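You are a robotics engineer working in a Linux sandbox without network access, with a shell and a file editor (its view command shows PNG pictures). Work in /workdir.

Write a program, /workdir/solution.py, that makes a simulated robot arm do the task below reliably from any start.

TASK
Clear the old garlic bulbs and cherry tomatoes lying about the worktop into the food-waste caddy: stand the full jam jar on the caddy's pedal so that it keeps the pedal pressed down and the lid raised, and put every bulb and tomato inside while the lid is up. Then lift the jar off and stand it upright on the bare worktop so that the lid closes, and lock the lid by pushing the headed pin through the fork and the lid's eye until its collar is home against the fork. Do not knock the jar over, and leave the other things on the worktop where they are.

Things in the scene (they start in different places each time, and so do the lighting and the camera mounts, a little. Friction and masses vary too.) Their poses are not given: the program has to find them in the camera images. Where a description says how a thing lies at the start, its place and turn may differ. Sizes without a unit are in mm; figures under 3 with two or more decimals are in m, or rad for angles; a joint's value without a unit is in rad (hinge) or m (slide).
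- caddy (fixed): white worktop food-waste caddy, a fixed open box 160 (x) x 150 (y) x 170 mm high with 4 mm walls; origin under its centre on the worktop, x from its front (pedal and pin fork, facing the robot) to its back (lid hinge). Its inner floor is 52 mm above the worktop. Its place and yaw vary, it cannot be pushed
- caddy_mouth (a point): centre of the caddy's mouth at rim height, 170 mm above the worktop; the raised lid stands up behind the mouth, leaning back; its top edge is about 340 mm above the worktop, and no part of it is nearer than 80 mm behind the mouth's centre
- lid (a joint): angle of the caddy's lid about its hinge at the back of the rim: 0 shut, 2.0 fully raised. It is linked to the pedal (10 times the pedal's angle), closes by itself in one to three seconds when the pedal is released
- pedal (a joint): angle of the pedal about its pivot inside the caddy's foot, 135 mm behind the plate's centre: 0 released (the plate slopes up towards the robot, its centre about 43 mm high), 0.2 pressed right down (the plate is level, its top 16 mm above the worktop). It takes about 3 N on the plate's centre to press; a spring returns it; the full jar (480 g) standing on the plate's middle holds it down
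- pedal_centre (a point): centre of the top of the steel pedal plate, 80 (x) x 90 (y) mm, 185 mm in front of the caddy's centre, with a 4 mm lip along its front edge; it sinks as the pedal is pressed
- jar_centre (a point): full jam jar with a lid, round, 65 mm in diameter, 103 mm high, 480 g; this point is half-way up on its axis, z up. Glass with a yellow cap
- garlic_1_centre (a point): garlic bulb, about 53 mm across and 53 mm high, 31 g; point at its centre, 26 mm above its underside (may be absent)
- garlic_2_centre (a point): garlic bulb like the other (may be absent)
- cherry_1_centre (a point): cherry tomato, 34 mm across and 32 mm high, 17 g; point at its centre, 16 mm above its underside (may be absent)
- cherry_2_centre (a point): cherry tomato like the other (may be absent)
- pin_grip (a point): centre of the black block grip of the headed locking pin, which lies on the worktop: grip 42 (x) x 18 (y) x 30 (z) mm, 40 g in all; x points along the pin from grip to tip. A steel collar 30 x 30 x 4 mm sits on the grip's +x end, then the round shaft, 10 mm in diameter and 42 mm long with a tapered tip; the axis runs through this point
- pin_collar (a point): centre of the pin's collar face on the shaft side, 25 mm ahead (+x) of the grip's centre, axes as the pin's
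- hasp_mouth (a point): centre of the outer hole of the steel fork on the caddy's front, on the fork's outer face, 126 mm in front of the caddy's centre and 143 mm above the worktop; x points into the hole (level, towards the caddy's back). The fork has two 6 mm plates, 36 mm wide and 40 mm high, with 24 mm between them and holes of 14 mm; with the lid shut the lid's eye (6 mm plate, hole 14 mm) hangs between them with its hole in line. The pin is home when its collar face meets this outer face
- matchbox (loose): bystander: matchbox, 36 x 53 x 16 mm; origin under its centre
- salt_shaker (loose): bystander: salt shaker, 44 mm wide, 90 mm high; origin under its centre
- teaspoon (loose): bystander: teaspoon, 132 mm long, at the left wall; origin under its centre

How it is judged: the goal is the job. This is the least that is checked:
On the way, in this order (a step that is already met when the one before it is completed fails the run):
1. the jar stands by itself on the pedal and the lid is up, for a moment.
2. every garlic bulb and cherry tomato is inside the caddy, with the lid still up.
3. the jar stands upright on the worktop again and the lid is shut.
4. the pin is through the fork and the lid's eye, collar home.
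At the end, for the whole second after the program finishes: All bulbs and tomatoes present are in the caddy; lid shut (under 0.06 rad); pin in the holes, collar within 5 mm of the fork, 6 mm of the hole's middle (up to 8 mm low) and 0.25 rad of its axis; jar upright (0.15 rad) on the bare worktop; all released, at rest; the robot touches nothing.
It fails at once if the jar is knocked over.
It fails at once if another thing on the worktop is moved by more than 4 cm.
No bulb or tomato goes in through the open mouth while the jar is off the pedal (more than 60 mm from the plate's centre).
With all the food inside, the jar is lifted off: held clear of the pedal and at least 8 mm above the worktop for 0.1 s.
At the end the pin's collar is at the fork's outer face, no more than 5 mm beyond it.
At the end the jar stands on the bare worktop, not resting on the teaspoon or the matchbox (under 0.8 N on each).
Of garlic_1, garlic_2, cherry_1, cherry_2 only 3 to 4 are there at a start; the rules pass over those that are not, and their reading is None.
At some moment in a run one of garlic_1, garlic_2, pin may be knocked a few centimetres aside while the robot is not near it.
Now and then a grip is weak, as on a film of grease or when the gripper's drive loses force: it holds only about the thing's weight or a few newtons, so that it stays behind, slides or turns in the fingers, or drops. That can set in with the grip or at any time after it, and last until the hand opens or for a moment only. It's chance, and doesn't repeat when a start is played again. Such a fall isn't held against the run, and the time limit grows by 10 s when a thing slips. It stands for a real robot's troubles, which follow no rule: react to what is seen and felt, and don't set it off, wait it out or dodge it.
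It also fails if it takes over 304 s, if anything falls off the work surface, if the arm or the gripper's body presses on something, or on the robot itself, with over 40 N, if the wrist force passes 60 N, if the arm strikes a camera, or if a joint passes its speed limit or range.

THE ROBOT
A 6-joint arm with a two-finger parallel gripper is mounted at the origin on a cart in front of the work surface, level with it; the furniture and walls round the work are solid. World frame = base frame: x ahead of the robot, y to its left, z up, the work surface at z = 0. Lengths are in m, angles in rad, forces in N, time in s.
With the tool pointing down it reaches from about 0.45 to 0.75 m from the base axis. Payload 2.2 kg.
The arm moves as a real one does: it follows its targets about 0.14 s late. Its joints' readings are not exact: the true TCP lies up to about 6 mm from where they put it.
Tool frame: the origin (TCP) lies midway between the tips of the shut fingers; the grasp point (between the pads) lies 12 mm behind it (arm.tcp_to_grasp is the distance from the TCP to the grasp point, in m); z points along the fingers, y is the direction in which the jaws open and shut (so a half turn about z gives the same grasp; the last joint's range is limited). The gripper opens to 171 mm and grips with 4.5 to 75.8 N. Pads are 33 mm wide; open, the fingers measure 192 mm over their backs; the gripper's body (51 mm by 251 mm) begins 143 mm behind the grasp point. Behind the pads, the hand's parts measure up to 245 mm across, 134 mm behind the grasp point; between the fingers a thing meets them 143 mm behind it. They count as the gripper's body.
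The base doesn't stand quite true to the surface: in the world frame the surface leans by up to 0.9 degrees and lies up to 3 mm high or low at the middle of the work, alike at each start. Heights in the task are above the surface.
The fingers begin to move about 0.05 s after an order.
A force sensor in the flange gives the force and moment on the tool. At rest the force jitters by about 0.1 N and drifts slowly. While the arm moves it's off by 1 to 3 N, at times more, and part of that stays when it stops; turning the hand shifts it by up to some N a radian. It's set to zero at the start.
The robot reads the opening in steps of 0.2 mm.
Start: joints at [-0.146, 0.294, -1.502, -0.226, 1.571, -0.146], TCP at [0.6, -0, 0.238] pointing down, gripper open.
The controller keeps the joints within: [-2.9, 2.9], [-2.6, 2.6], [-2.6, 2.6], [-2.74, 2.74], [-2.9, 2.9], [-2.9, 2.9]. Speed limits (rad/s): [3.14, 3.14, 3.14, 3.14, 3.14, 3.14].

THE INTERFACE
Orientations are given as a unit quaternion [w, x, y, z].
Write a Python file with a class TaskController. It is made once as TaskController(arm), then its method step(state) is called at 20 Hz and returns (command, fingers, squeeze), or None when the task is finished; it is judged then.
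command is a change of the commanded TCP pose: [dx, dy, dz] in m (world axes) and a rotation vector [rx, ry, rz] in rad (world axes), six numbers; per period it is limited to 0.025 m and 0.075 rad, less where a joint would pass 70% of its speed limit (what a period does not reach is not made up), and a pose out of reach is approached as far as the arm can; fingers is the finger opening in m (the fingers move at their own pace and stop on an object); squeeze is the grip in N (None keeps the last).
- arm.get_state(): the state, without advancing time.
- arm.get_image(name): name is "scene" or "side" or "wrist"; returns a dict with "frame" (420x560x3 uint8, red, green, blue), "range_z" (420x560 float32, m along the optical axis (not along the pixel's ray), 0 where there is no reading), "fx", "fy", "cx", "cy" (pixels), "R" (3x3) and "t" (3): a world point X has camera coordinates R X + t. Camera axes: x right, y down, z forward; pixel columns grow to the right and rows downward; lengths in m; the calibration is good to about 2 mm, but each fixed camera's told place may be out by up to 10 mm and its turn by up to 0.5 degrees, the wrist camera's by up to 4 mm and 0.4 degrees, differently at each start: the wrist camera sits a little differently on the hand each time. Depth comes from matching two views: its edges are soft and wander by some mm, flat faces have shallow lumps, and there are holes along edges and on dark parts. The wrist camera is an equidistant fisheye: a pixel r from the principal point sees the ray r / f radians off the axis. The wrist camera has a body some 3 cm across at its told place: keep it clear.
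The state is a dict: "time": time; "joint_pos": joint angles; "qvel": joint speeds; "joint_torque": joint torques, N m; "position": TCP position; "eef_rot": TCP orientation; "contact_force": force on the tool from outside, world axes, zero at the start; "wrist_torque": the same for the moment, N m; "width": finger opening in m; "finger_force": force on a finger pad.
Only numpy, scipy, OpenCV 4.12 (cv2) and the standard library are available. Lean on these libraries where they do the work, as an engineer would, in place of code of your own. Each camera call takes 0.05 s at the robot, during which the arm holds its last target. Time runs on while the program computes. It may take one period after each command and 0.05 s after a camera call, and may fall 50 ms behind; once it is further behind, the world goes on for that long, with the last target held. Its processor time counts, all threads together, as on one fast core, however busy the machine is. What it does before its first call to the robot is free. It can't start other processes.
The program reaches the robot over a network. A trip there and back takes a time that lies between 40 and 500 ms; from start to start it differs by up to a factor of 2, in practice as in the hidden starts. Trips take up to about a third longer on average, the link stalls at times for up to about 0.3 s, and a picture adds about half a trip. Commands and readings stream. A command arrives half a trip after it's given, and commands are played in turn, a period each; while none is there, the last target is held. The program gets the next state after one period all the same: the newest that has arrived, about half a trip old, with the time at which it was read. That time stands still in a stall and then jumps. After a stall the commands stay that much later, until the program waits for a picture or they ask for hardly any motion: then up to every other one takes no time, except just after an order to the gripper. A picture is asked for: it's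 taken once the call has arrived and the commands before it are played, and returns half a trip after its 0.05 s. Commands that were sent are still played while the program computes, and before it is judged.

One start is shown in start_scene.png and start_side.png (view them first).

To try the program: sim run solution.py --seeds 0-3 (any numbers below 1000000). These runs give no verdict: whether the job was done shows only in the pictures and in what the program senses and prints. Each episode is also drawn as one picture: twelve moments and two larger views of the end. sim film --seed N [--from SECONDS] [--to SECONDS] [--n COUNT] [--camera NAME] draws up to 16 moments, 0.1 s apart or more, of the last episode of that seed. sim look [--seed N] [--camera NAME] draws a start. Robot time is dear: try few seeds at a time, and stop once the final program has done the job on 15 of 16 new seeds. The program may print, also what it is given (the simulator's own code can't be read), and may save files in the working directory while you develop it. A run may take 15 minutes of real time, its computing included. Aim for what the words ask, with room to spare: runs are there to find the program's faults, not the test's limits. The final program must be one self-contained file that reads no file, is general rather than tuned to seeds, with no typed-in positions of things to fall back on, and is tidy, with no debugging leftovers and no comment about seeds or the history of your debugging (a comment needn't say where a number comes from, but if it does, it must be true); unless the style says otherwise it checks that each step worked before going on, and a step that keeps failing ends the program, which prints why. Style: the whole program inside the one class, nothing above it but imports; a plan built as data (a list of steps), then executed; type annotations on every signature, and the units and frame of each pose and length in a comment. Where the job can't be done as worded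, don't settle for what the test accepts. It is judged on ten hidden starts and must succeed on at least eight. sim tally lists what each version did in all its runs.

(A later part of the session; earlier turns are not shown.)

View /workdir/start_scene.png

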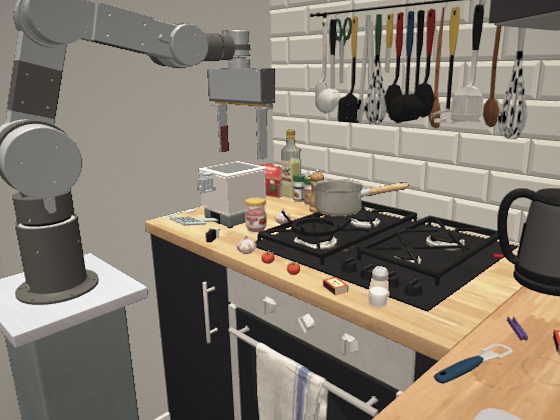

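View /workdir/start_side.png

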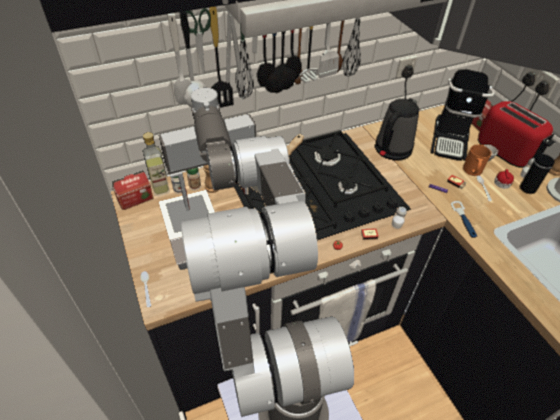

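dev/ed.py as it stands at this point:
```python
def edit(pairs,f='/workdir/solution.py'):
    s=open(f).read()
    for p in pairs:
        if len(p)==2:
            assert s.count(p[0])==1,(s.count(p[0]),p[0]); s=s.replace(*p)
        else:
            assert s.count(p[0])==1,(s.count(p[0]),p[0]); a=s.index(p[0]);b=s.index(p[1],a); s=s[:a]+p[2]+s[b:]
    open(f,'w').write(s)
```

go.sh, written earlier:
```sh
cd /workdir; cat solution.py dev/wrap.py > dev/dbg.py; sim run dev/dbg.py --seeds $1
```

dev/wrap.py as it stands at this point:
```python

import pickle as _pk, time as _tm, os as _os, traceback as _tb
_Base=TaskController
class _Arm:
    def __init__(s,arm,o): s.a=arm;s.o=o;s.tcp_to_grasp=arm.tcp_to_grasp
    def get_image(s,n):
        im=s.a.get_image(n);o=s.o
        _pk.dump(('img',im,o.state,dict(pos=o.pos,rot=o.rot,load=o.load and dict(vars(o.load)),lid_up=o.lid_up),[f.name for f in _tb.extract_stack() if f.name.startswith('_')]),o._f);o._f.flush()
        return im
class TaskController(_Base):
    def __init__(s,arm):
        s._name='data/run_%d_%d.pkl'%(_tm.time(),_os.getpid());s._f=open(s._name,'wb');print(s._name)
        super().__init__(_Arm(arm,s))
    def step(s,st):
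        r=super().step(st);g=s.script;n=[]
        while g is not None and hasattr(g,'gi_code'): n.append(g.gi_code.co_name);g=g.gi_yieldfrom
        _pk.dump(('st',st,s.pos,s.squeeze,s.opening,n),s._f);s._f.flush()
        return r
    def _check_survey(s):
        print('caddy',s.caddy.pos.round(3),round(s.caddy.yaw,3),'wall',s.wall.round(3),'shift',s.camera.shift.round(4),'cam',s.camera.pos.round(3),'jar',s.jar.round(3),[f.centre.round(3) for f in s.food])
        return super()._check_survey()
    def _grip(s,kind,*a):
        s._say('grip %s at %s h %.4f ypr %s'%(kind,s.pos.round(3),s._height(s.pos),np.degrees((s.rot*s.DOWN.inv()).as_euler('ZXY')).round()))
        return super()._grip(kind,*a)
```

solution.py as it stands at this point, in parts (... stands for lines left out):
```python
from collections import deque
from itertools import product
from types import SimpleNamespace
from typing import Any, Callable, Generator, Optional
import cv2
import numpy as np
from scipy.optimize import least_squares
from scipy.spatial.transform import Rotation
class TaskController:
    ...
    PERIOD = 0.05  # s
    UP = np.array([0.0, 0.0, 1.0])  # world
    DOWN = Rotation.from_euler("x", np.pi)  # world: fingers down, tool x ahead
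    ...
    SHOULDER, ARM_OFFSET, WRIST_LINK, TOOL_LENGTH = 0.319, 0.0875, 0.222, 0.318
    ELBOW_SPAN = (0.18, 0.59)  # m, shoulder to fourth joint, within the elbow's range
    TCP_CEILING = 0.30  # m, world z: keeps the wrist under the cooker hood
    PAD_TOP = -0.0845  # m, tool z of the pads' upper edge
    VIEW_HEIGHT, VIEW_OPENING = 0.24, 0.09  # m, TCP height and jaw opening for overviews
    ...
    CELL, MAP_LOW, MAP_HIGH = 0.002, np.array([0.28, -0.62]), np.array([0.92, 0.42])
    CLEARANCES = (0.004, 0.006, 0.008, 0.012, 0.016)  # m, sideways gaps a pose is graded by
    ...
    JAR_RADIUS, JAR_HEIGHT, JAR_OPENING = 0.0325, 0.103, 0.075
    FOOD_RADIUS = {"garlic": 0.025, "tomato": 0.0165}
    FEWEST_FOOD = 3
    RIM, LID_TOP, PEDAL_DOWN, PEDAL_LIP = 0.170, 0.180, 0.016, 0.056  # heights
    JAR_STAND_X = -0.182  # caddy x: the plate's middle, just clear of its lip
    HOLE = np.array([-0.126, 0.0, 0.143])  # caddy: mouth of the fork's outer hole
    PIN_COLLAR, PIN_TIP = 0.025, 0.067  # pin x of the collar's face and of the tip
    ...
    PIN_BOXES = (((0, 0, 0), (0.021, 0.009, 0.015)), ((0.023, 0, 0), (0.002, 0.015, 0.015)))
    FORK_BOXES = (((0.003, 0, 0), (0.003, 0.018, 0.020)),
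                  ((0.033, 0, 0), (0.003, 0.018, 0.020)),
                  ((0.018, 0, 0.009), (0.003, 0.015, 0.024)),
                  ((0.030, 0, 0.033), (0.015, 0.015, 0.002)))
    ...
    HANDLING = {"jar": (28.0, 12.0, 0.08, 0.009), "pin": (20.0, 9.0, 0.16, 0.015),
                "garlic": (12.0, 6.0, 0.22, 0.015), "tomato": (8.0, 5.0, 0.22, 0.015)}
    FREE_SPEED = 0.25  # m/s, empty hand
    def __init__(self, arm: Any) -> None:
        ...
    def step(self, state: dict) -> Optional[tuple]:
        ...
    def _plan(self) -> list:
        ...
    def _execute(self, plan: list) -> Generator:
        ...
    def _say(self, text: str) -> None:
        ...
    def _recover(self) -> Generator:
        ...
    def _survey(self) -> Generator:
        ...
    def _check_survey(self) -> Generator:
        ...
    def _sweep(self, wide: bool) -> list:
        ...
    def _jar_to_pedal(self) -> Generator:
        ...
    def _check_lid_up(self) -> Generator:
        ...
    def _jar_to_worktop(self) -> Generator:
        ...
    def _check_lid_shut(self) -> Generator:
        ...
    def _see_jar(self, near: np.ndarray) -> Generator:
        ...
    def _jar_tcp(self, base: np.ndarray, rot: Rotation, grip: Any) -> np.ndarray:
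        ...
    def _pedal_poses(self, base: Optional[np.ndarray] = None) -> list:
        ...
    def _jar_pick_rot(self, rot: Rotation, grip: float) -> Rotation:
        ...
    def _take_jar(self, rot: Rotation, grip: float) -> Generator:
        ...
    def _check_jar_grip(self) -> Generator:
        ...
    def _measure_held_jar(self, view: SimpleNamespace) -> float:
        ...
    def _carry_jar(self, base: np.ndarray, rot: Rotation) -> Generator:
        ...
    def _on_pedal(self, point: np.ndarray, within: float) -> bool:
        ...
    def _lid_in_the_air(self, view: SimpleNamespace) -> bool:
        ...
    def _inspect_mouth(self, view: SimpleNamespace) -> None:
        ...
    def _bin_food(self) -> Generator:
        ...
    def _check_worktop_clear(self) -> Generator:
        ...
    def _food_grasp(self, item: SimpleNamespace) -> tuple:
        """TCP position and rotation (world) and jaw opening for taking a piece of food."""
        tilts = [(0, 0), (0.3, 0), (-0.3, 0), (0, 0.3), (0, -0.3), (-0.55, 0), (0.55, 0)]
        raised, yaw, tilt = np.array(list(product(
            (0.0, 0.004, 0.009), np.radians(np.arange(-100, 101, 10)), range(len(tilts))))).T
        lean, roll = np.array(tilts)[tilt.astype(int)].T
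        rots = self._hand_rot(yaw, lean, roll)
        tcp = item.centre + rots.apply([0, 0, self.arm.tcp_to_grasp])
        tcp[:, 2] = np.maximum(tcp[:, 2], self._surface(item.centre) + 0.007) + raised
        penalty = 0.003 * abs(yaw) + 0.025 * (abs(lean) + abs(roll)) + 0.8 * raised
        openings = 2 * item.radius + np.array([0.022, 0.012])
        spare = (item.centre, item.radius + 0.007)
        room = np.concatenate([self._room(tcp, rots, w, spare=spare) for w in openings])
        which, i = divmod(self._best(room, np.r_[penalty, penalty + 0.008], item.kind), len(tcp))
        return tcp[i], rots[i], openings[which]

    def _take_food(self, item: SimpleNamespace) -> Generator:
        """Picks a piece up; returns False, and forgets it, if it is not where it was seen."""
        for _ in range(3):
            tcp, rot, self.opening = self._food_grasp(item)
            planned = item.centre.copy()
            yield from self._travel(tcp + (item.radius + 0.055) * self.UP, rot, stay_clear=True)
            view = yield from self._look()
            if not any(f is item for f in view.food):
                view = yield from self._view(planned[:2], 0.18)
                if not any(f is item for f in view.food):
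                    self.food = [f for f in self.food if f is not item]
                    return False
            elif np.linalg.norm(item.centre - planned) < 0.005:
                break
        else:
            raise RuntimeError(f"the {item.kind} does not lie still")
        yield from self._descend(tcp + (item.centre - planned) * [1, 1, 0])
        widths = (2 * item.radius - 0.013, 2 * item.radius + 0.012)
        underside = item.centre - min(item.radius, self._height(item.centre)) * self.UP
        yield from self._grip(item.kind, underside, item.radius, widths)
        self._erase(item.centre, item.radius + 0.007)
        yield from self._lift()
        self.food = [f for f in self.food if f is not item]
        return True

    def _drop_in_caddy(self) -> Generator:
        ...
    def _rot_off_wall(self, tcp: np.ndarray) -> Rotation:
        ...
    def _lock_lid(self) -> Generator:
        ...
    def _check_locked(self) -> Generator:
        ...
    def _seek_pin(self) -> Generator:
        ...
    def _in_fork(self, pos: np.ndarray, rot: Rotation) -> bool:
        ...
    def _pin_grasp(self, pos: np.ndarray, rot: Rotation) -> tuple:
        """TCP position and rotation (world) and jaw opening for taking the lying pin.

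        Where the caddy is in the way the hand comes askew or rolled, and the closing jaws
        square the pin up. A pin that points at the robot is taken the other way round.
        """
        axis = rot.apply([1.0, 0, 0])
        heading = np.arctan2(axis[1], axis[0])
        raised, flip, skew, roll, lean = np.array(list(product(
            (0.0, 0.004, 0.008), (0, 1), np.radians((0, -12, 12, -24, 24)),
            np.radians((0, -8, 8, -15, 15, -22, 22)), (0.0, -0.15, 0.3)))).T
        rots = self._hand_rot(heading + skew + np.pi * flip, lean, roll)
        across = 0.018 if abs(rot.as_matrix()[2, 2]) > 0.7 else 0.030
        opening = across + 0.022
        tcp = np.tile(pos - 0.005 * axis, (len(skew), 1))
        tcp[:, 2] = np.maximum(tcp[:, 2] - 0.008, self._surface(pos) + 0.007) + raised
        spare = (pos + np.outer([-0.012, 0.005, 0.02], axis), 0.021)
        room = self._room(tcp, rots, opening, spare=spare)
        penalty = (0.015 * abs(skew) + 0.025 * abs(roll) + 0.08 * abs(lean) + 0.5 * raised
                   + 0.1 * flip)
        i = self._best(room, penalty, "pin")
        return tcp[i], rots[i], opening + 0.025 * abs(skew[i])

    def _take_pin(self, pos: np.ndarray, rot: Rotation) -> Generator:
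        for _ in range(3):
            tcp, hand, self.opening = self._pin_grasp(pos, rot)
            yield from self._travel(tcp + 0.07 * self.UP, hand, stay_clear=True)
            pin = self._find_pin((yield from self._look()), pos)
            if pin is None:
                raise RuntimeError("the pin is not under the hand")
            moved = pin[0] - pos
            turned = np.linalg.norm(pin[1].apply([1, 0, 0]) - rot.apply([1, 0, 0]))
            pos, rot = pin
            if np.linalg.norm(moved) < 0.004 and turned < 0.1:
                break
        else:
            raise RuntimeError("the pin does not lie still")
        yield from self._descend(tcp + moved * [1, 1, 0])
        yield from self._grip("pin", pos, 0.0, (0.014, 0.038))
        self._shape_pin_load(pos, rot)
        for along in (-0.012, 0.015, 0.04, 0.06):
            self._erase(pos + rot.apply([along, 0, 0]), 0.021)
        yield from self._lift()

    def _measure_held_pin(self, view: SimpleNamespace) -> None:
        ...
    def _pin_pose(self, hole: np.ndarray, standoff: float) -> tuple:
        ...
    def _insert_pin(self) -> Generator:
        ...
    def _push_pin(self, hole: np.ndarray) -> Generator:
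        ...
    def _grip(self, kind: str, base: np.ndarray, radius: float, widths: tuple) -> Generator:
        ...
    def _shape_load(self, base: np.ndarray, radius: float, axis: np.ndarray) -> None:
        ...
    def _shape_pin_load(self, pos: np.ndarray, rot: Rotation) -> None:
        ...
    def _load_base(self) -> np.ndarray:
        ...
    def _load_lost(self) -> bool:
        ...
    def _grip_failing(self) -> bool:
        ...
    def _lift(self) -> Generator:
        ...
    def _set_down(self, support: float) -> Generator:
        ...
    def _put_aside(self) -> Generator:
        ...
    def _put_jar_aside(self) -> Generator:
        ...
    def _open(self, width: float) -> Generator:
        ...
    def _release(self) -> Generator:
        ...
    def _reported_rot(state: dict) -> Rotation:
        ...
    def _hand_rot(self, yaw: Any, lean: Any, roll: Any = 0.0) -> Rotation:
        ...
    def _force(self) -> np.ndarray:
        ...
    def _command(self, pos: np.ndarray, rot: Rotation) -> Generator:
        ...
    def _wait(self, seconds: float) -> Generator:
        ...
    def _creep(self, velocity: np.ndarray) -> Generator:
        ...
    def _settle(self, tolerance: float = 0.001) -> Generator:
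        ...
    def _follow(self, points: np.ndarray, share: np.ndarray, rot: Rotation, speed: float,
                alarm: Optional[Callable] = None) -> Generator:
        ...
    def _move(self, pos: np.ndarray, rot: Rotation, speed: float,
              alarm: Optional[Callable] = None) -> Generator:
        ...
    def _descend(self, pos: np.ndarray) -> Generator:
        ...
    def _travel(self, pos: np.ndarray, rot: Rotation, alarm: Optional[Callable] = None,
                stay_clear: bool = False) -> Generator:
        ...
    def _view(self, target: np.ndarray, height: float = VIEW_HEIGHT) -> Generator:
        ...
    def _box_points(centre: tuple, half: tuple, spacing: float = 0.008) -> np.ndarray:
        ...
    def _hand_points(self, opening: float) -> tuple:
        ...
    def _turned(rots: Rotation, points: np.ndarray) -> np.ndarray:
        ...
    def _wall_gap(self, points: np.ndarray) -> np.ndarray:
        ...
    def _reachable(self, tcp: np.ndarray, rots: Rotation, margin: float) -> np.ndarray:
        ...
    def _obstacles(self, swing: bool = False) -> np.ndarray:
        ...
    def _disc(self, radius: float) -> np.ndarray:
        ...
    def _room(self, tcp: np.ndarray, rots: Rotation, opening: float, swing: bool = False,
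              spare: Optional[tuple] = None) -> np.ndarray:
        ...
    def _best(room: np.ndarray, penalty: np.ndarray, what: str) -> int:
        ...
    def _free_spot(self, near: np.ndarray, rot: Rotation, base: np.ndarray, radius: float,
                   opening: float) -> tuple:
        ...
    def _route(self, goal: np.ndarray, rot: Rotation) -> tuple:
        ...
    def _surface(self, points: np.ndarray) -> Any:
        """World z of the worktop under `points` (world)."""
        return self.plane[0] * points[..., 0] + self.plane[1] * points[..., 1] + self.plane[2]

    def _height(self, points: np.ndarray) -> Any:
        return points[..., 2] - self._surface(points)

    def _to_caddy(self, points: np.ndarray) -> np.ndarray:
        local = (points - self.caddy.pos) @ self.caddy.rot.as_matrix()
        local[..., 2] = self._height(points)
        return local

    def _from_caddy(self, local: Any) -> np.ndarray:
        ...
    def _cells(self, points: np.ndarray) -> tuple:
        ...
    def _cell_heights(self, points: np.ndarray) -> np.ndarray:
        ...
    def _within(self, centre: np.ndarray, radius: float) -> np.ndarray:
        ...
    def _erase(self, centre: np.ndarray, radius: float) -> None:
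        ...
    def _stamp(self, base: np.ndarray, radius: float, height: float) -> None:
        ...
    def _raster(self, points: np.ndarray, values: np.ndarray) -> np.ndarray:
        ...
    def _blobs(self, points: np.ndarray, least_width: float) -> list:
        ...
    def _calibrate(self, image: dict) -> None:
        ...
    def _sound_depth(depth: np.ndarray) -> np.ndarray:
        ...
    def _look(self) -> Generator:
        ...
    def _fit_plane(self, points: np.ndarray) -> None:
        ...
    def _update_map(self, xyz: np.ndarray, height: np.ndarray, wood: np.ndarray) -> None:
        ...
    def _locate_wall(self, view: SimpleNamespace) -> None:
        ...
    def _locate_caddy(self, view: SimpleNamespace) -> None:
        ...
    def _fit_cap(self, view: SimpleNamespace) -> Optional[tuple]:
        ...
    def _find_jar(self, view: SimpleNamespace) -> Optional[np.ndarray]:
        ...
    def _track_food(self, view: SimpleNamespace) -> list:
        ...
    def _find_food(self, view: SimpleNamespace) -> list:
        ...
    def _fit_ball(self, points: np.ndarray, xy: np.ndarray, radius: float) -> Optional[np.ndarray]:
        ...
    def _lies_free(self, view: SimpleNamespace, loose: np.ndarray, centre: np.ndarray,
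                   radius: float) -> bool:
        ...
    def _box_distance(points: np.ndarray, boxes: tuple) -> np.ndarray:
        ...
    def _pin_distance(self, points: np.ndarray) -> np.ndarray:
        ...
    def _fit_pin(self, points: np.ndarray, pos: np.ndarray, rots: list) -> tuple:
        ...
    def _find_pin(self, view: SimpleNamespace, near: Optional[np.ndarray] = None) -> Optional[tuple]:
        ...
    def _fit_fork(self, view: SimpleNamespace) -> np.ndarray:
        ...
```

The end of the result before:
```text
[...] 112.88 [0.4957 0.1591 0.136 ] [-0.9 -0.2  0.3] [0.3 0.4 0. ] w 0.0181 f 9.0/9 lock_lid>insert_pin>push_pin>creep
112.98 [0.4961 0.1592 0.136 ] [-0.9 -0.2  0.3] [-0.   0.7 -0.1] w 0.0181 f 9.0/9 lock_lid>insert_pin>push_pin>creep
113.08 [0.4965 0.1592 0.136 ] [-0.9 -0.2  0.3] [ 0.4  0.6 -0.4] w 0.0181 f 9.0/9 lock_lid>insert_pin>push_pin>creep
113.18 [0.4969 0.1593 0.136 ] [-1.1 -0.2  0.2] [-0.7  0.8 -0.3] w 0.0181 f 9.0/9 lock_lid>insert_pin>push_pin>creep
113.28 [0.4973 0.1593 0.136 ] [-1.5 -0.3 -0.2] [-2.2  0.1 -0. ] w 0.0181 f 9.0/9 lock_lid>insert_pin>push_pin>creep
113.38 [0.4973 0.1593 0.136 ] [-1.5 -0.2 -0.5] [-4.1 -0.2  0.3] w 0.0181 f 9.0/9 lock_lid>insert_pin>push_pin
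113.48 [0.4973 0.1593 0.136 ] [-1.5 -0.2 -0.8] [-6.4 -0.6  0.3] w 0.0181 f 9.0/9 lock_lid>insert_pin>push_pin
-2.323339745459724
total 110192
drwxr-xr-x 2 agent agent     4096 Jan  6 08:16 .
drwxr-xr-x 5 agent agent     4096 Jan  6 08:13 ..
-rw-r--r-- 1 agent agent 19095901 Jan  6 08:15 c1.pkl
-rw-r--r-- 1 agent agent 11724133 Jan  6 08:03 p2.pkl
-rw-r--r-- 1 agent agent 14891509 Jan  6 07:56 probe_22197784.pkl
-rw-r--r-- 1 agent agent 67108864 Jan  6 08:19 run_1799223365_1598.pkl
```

```bash
cd /workdir/dev; python3 - <<'E'
from ed import edit
edit([
('''        yield from self._descend(tcp + (item.centre - planned) * [1, 1, 0])
''','''        yield from self._descend(self._off_surface(tcp + item.centre - planned))
'''),
('''        yield from self._descend(tcp + moved * [1, 1, 0])
''','''        yield from self._descend(self._off_surface(tcp + moved))
'''),
('''        tcp = item.centre + rots.apply([0, 0, self.arm.tcp_to_grasp])
        tcp[:, 2] = np.maximum(tcp[:, 2], self._surface(item.centre) + 0.007) + raised
''','''        tcp = self._off_surface(item.centre + rots.apply([0, 0, self.arm.tcp_to_grasp]))
        tcp[:, 2] += raised
'''),
('''        tcp = np.tile(pos - 0.005 * axis, (len(skew), 1))
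        tcp[:, 2] = np.maximum(tcp[:, 2] - 0.008, self._surface(pos) + 0.007) + raised
''','''        tcp = self._off_surface(pos - 0.005 * axis - 0.008 * self.UP) + np.outer(raised, self.UP)
'''),
('''    def _to_caddy(''','''    def _off_surface(self, tcp: np.ndarray) -> np.ndarray:
        """TCP positions (world), raised where the fingertips would come too near the worktop."""
        return tcp + np.multiply.outer(np.maximum(0.007 - self._height(tcp), 0), self.UP)

    def _to_caddy('''),
])
edit([("        im=s.a.get_image(n);o=s.o\n","        im=s.a.get_image(n);o=s.o\n        if o._f.tell()>5e7: o._k+=1;o._f=open(o._name+'.%d'%o._k,'wb')\n"),
("s._f=open(s._name,'wb')","s._k=0;s._f=open(s._name,'wb')")],'wrap.py')
E
df -h /workdir | tail -1; bash go.sh 15; bash go.sh 4; bash go.sh 22
```

```text
/dev/vda        252G  2.6G   79G   4% /
seed 15: ran (188.93 s, 8.52 s of it while the program computed)
  peaks (forces smoothed over 0.04 s; joint_speed as a share of its limit): {'wrist_N': 9.35, 'joint_speed': 0.39}
  printed:
    data/run_1799223580_1666.pkl
    caddy [0.661 0.188 0.   ] -0.129 wall [0.007 0.307] shift [-0.0004  0.0046  0.0019] cam [ 0.082  0.021 -0.236] jar [ 0.544 -0.032 -0.003] [array([ 0.447, -0.158,  0.015]), array([ 0.697, -0.064,  0.014]), array([ 0.431, -0.407,  0.006]), array([ 0.435, -0.306,  0.007])]
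    [  11.0 s] found ['garlic', 'garlic', 'tomato', 'tomato']
    [  11.0 s] done: survey the worktop
    [  16.3 s] grip jar at [ 0.549 -0.032  0.052] h 0.0535 ypr [ 40.   0. -15.]
    [  30.5 s] done: stand the jar on the pedal
    [  34.8 s] grip garlic at [ 0.699 -0.064  0.007] h 0.0073 ypr [-0.  0.  0.]
    [  46.9 s] grip garlic at [ 0.449 -0.158  0.005] h 0.0074 ypr [0. 0. 0.]
    [  59.8 s] grip tomato at [ 0.438 -0.306  0.004] h 0.0070 ypr [40.  0.  0.]
    [  73.7 s] grip tomato at [ 0.434 -0.408  0.003] h 0.0070 ypr [20.  0.  0.]
    [  90.0 s] done: bin the food
    [  94.8 s] grip jar at [0.484 0.203 0.069] h 0.0695 ypr [ 40.   0. -15.]
    [ 108.7 s] done: stand the jar on the worktop
    [ 115.5 s] grip pin at [ 0.546 -0.103  0.01 ] h 0.0109 ypr [-10.   0.   0.]
    [ 130.9 s] pin the lid, try 1: the pin is not in the fork
    [ 140.2 s] pin the lid, try 2: there is no room for the hand at the pin
    [ 145.4 s] grip pin at [0.509 0.212 0.13 ] h 0.1302 ypr [-7. 18.  0.]
    [ 148.3 s] pin the lid, try 3: the pin is not in the fork
    [ 161.0 s] grip pin at [0.512 0.214 0.138] h 0.1364 ypr [-7. 18.  0.]
    [ 165.2 s] pin the lid, try 4: the pin is not in the fork
    [ 168.9 s] grip pin at [0.501 0.211 0.129] h 0.1285 ypr [-7. 18.  0.]
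    [ 175.0 s] pin the lid, try 5: the pin is not in the fork
    [ 181.9 s] pin the lid, try 6: the pin is not under the hand
    [ 185.6 s] grip pin at [0.502 0.213 0.129] h 0.1290 ypr [-7. 18.  0.]
    [ 186.2 s] pin the lid, try 7: the grip on the pin is weak
    [ 187.5 s] STOPPED: could not pin the lid: the grip on the pin is weak
seed 15 drawn, picture: /workdir/pics/film_4_15.png
1 run
seed 4: ran (173.06 s, 4.05 s of it while the program computed)
  peaks (forces smoothed over 0.04 s; joint_speed as a share of its limit): {'wrist_N': 16.35, 'joint_speed': 0.32}
  printed:
    data/run_1799223886_1698.pkl
    caddy [0.671 0.121 0.   ] -0.108 wall [0.012 0.304] shift [-0.0011  0.0007 -0.0037] cam [ 0.081  0.017 -0.242] jar [ 0.616 -0.032 -0.003] [array([ 0.453, -0.367,  0.013]), array([ 0.696, -0.067,  0.016]), array([ 0.434, -0.179,  0.009]), array([ 0.455, -0.282,  0.008])]
    [  10.5 s] found ['garlic', 'garlic', 'tomato', 'tomato']
    [  10.6 s] done: survey the worktop
    [  15.8 s] grip jar at [ 0.616 -0.034  0.053] h 0.0530 ypr [-30.   0.   0.]
    [  29.3 s] done: stand the jar on the pedal
    [  34.2 s] grip garlic at [ 0.698 -0.066  0.007] h 0.0070 ypr [-70.   0.   0.]
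    [  47.4 s] grip tomato at [ 0.434 -0.18   0.005] h 0.0073 ypr [ 0.  0. -0.]
    [  60.2 s] grip tomato at [ 0.456 -0.283  0.009] h 0.0118 ypr [30.  0.  0.]
    [  74.0 s] grip garlic at [ 0.452 -0.367  0.003] h 0.0072 ypr [0. 0. 0.]
    [  90.0 s] done: bin the food
    [  94.1 s] grip jar at [0.493 0.139 0.054] h 0.0539 ypr [-30.   0.   0.]
    [ 108.5 s] done: stand the jar on the worktop
    [ 115.2 s] grip pin at [ 0.5   -0.058  0.006] h 0.0071 ypr [-11.   0.   0.]
    [ 130.8 s] pin the lid, try 1: the pin is not in the fork
    [ 134.3 s] grip pin at [0.512 0.139 0.128] h 0.1286 ypr [-6.  0.  0.]
    [ 137.5 s] pin the lid, try 2: the pin is not in the fork
    [ 141.0 s] grip pin at [0.512 0.141 0.129] h 0.1286 ypr [-6.  0.  0.]
    [ 144.2 s] pin the lid, try 3: the pin is not in the fork
    [ 147.7 s] grip pin at [0.515 0.139 0.129] h 0.1291 ypr [-6.  0.  0.]
    [ 150.9 s] pin the lid, try 4: the pin is not in the fork
    [ 154.7 s] grip pin at [0.513 0.141 0.129] h 0.1287 ypr [-6.  0.  0.]
    [ 157.9 s] pin the lid, try 5: the pin is not in the fork
    [ 161.7 s] grip pin at [0.512 0.139 0.128] h 0.1285 ypr [-6.  0.  0.]
    [ 164.9 s] pin the lid, try 6: the pin is not in the fork
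    [ 168.4 s] grip pin at [0.512 0.141 0.129] h 0.1287 ypr [-6.  0.  0.]
    [ 171.5 s] pin the lid, try 7: the pin is not in the fork
    [ 171.5 s] STOPPED: could not pin the lid: the pin is not in the fork
seed 4 drawn, picture: /workdir/pics/film_5_4.png
1 run
seed 22: ran (177.06 s, 5.22 s of it while the program computed)
  peaks (forces smoothed over 0.04 s; joint_speed as a share of its limit): {'wrist_N': 15.22, 'joint_speed': 0.34}
  printed:
    data/run_1799224131_1720.pkl
    caddy [0.641 0.109 0.   ] 0.062 wall [0.011 0.305] shift [ 0.0012  0.     -0.0024] cam [ 0.084  0.017 -0.241] jar [ 0.563 -0.049 -0.002] [array([ 0.45 , -0.174,  0.016]), array([ 0.7  , -0.069,  0.017]), array([ 0.446, -0.32 ,  0.009]), array([ 0.449, -0.417,  0.008])]
    [  11.3 s] found ['garlic', 'garlic', 'tomato', 'tomato']
    [  11.4 s] done: survey the worktop
    [  16.6 s] grip jar at [ 0.563 -0.051  0.052] h 0.0530 ypr [-20.   0.   0.]
    [  29.5 s] done: stand the jar on the pedal
    [  34.4 s] grip garlic at [ 0.699 -0.069  0.007] h 0.0070 ypr [-60.   0.   0.]
    [  46.9 s] grip garlic at [ 0.449 -0.173  0.005] h 0.0070 ypr [-0.  0.  0.]
    [  60.0 s] grip tomato at [ 0.445 -0.318  0.008] h 0.0110 ypr [40.  0.  0.]
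    [  74.1 s] grip tomato at [ 0.447 -0.415  0.007] h 0.0116 ypr [30.  0.  0.]
    [  91.1 s] done: bin the food
    [  95.6 s] grip jar at [0.463 0.097 0.054] h 0.0540 ypr [-20.   0.   0.]
    [ 111.3 s] done: stand the jar on the worktop
    [ 118.1 s] grip pin at [ 0.463 -0.033  0.006] h 0.0070 ypr [26.  0.  0.]
    [ 132.7 s] pin the lid, try 1: the pin is not in the fork
    [ 136.5 s] grip pin at [0.48  0.102 0.128] h 0.1287 ypr [4. 0. 0.]
    [ 139.8 s] pin the lid, try 2: the pin is not in the fork
    [ 143.9 s] grip pin at [0.48  0.1   0.128] h 0.1288 ypr [4. 0. 0.]
    [ 147.2 s] pin the lid, try 3: the pin is not in the fork
    [ 151.2 s] grip pin at [0.481 0.101 0.128] h 0.1289 ypr [4. 0. 0.]
    [ 154.4 s] pin the lid, try 4: the pin is not in the fork
    [ 158.1 s] grip pin at [0.48  0.101 0.128] h 0.1288 ypr [4. 0. 0.]
    [ 161.4 s] pin the lid, try 5: the pin is not in the fork
    [ 165.2 s] grip pin at [0.481 0.1   0.128] h 0.1288 ypr [4. 0. 0.]
    [ 168.5 s] pin the lid, try 6: the pin is not in the fork
    [ 172.3 s] grip pin at [0.48  0.101 0.128] h 0.1288 ypr [4. 0. 0.]
    [ 175.6 s] pin the lid, try 7: the pin is not in the fork
    [ 175.6 s] STOPPED: could not pin the lid: the pin is not in the fork
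seed 22 drawn, picture: /workdir/pics/film_6_22.png
1 run
```

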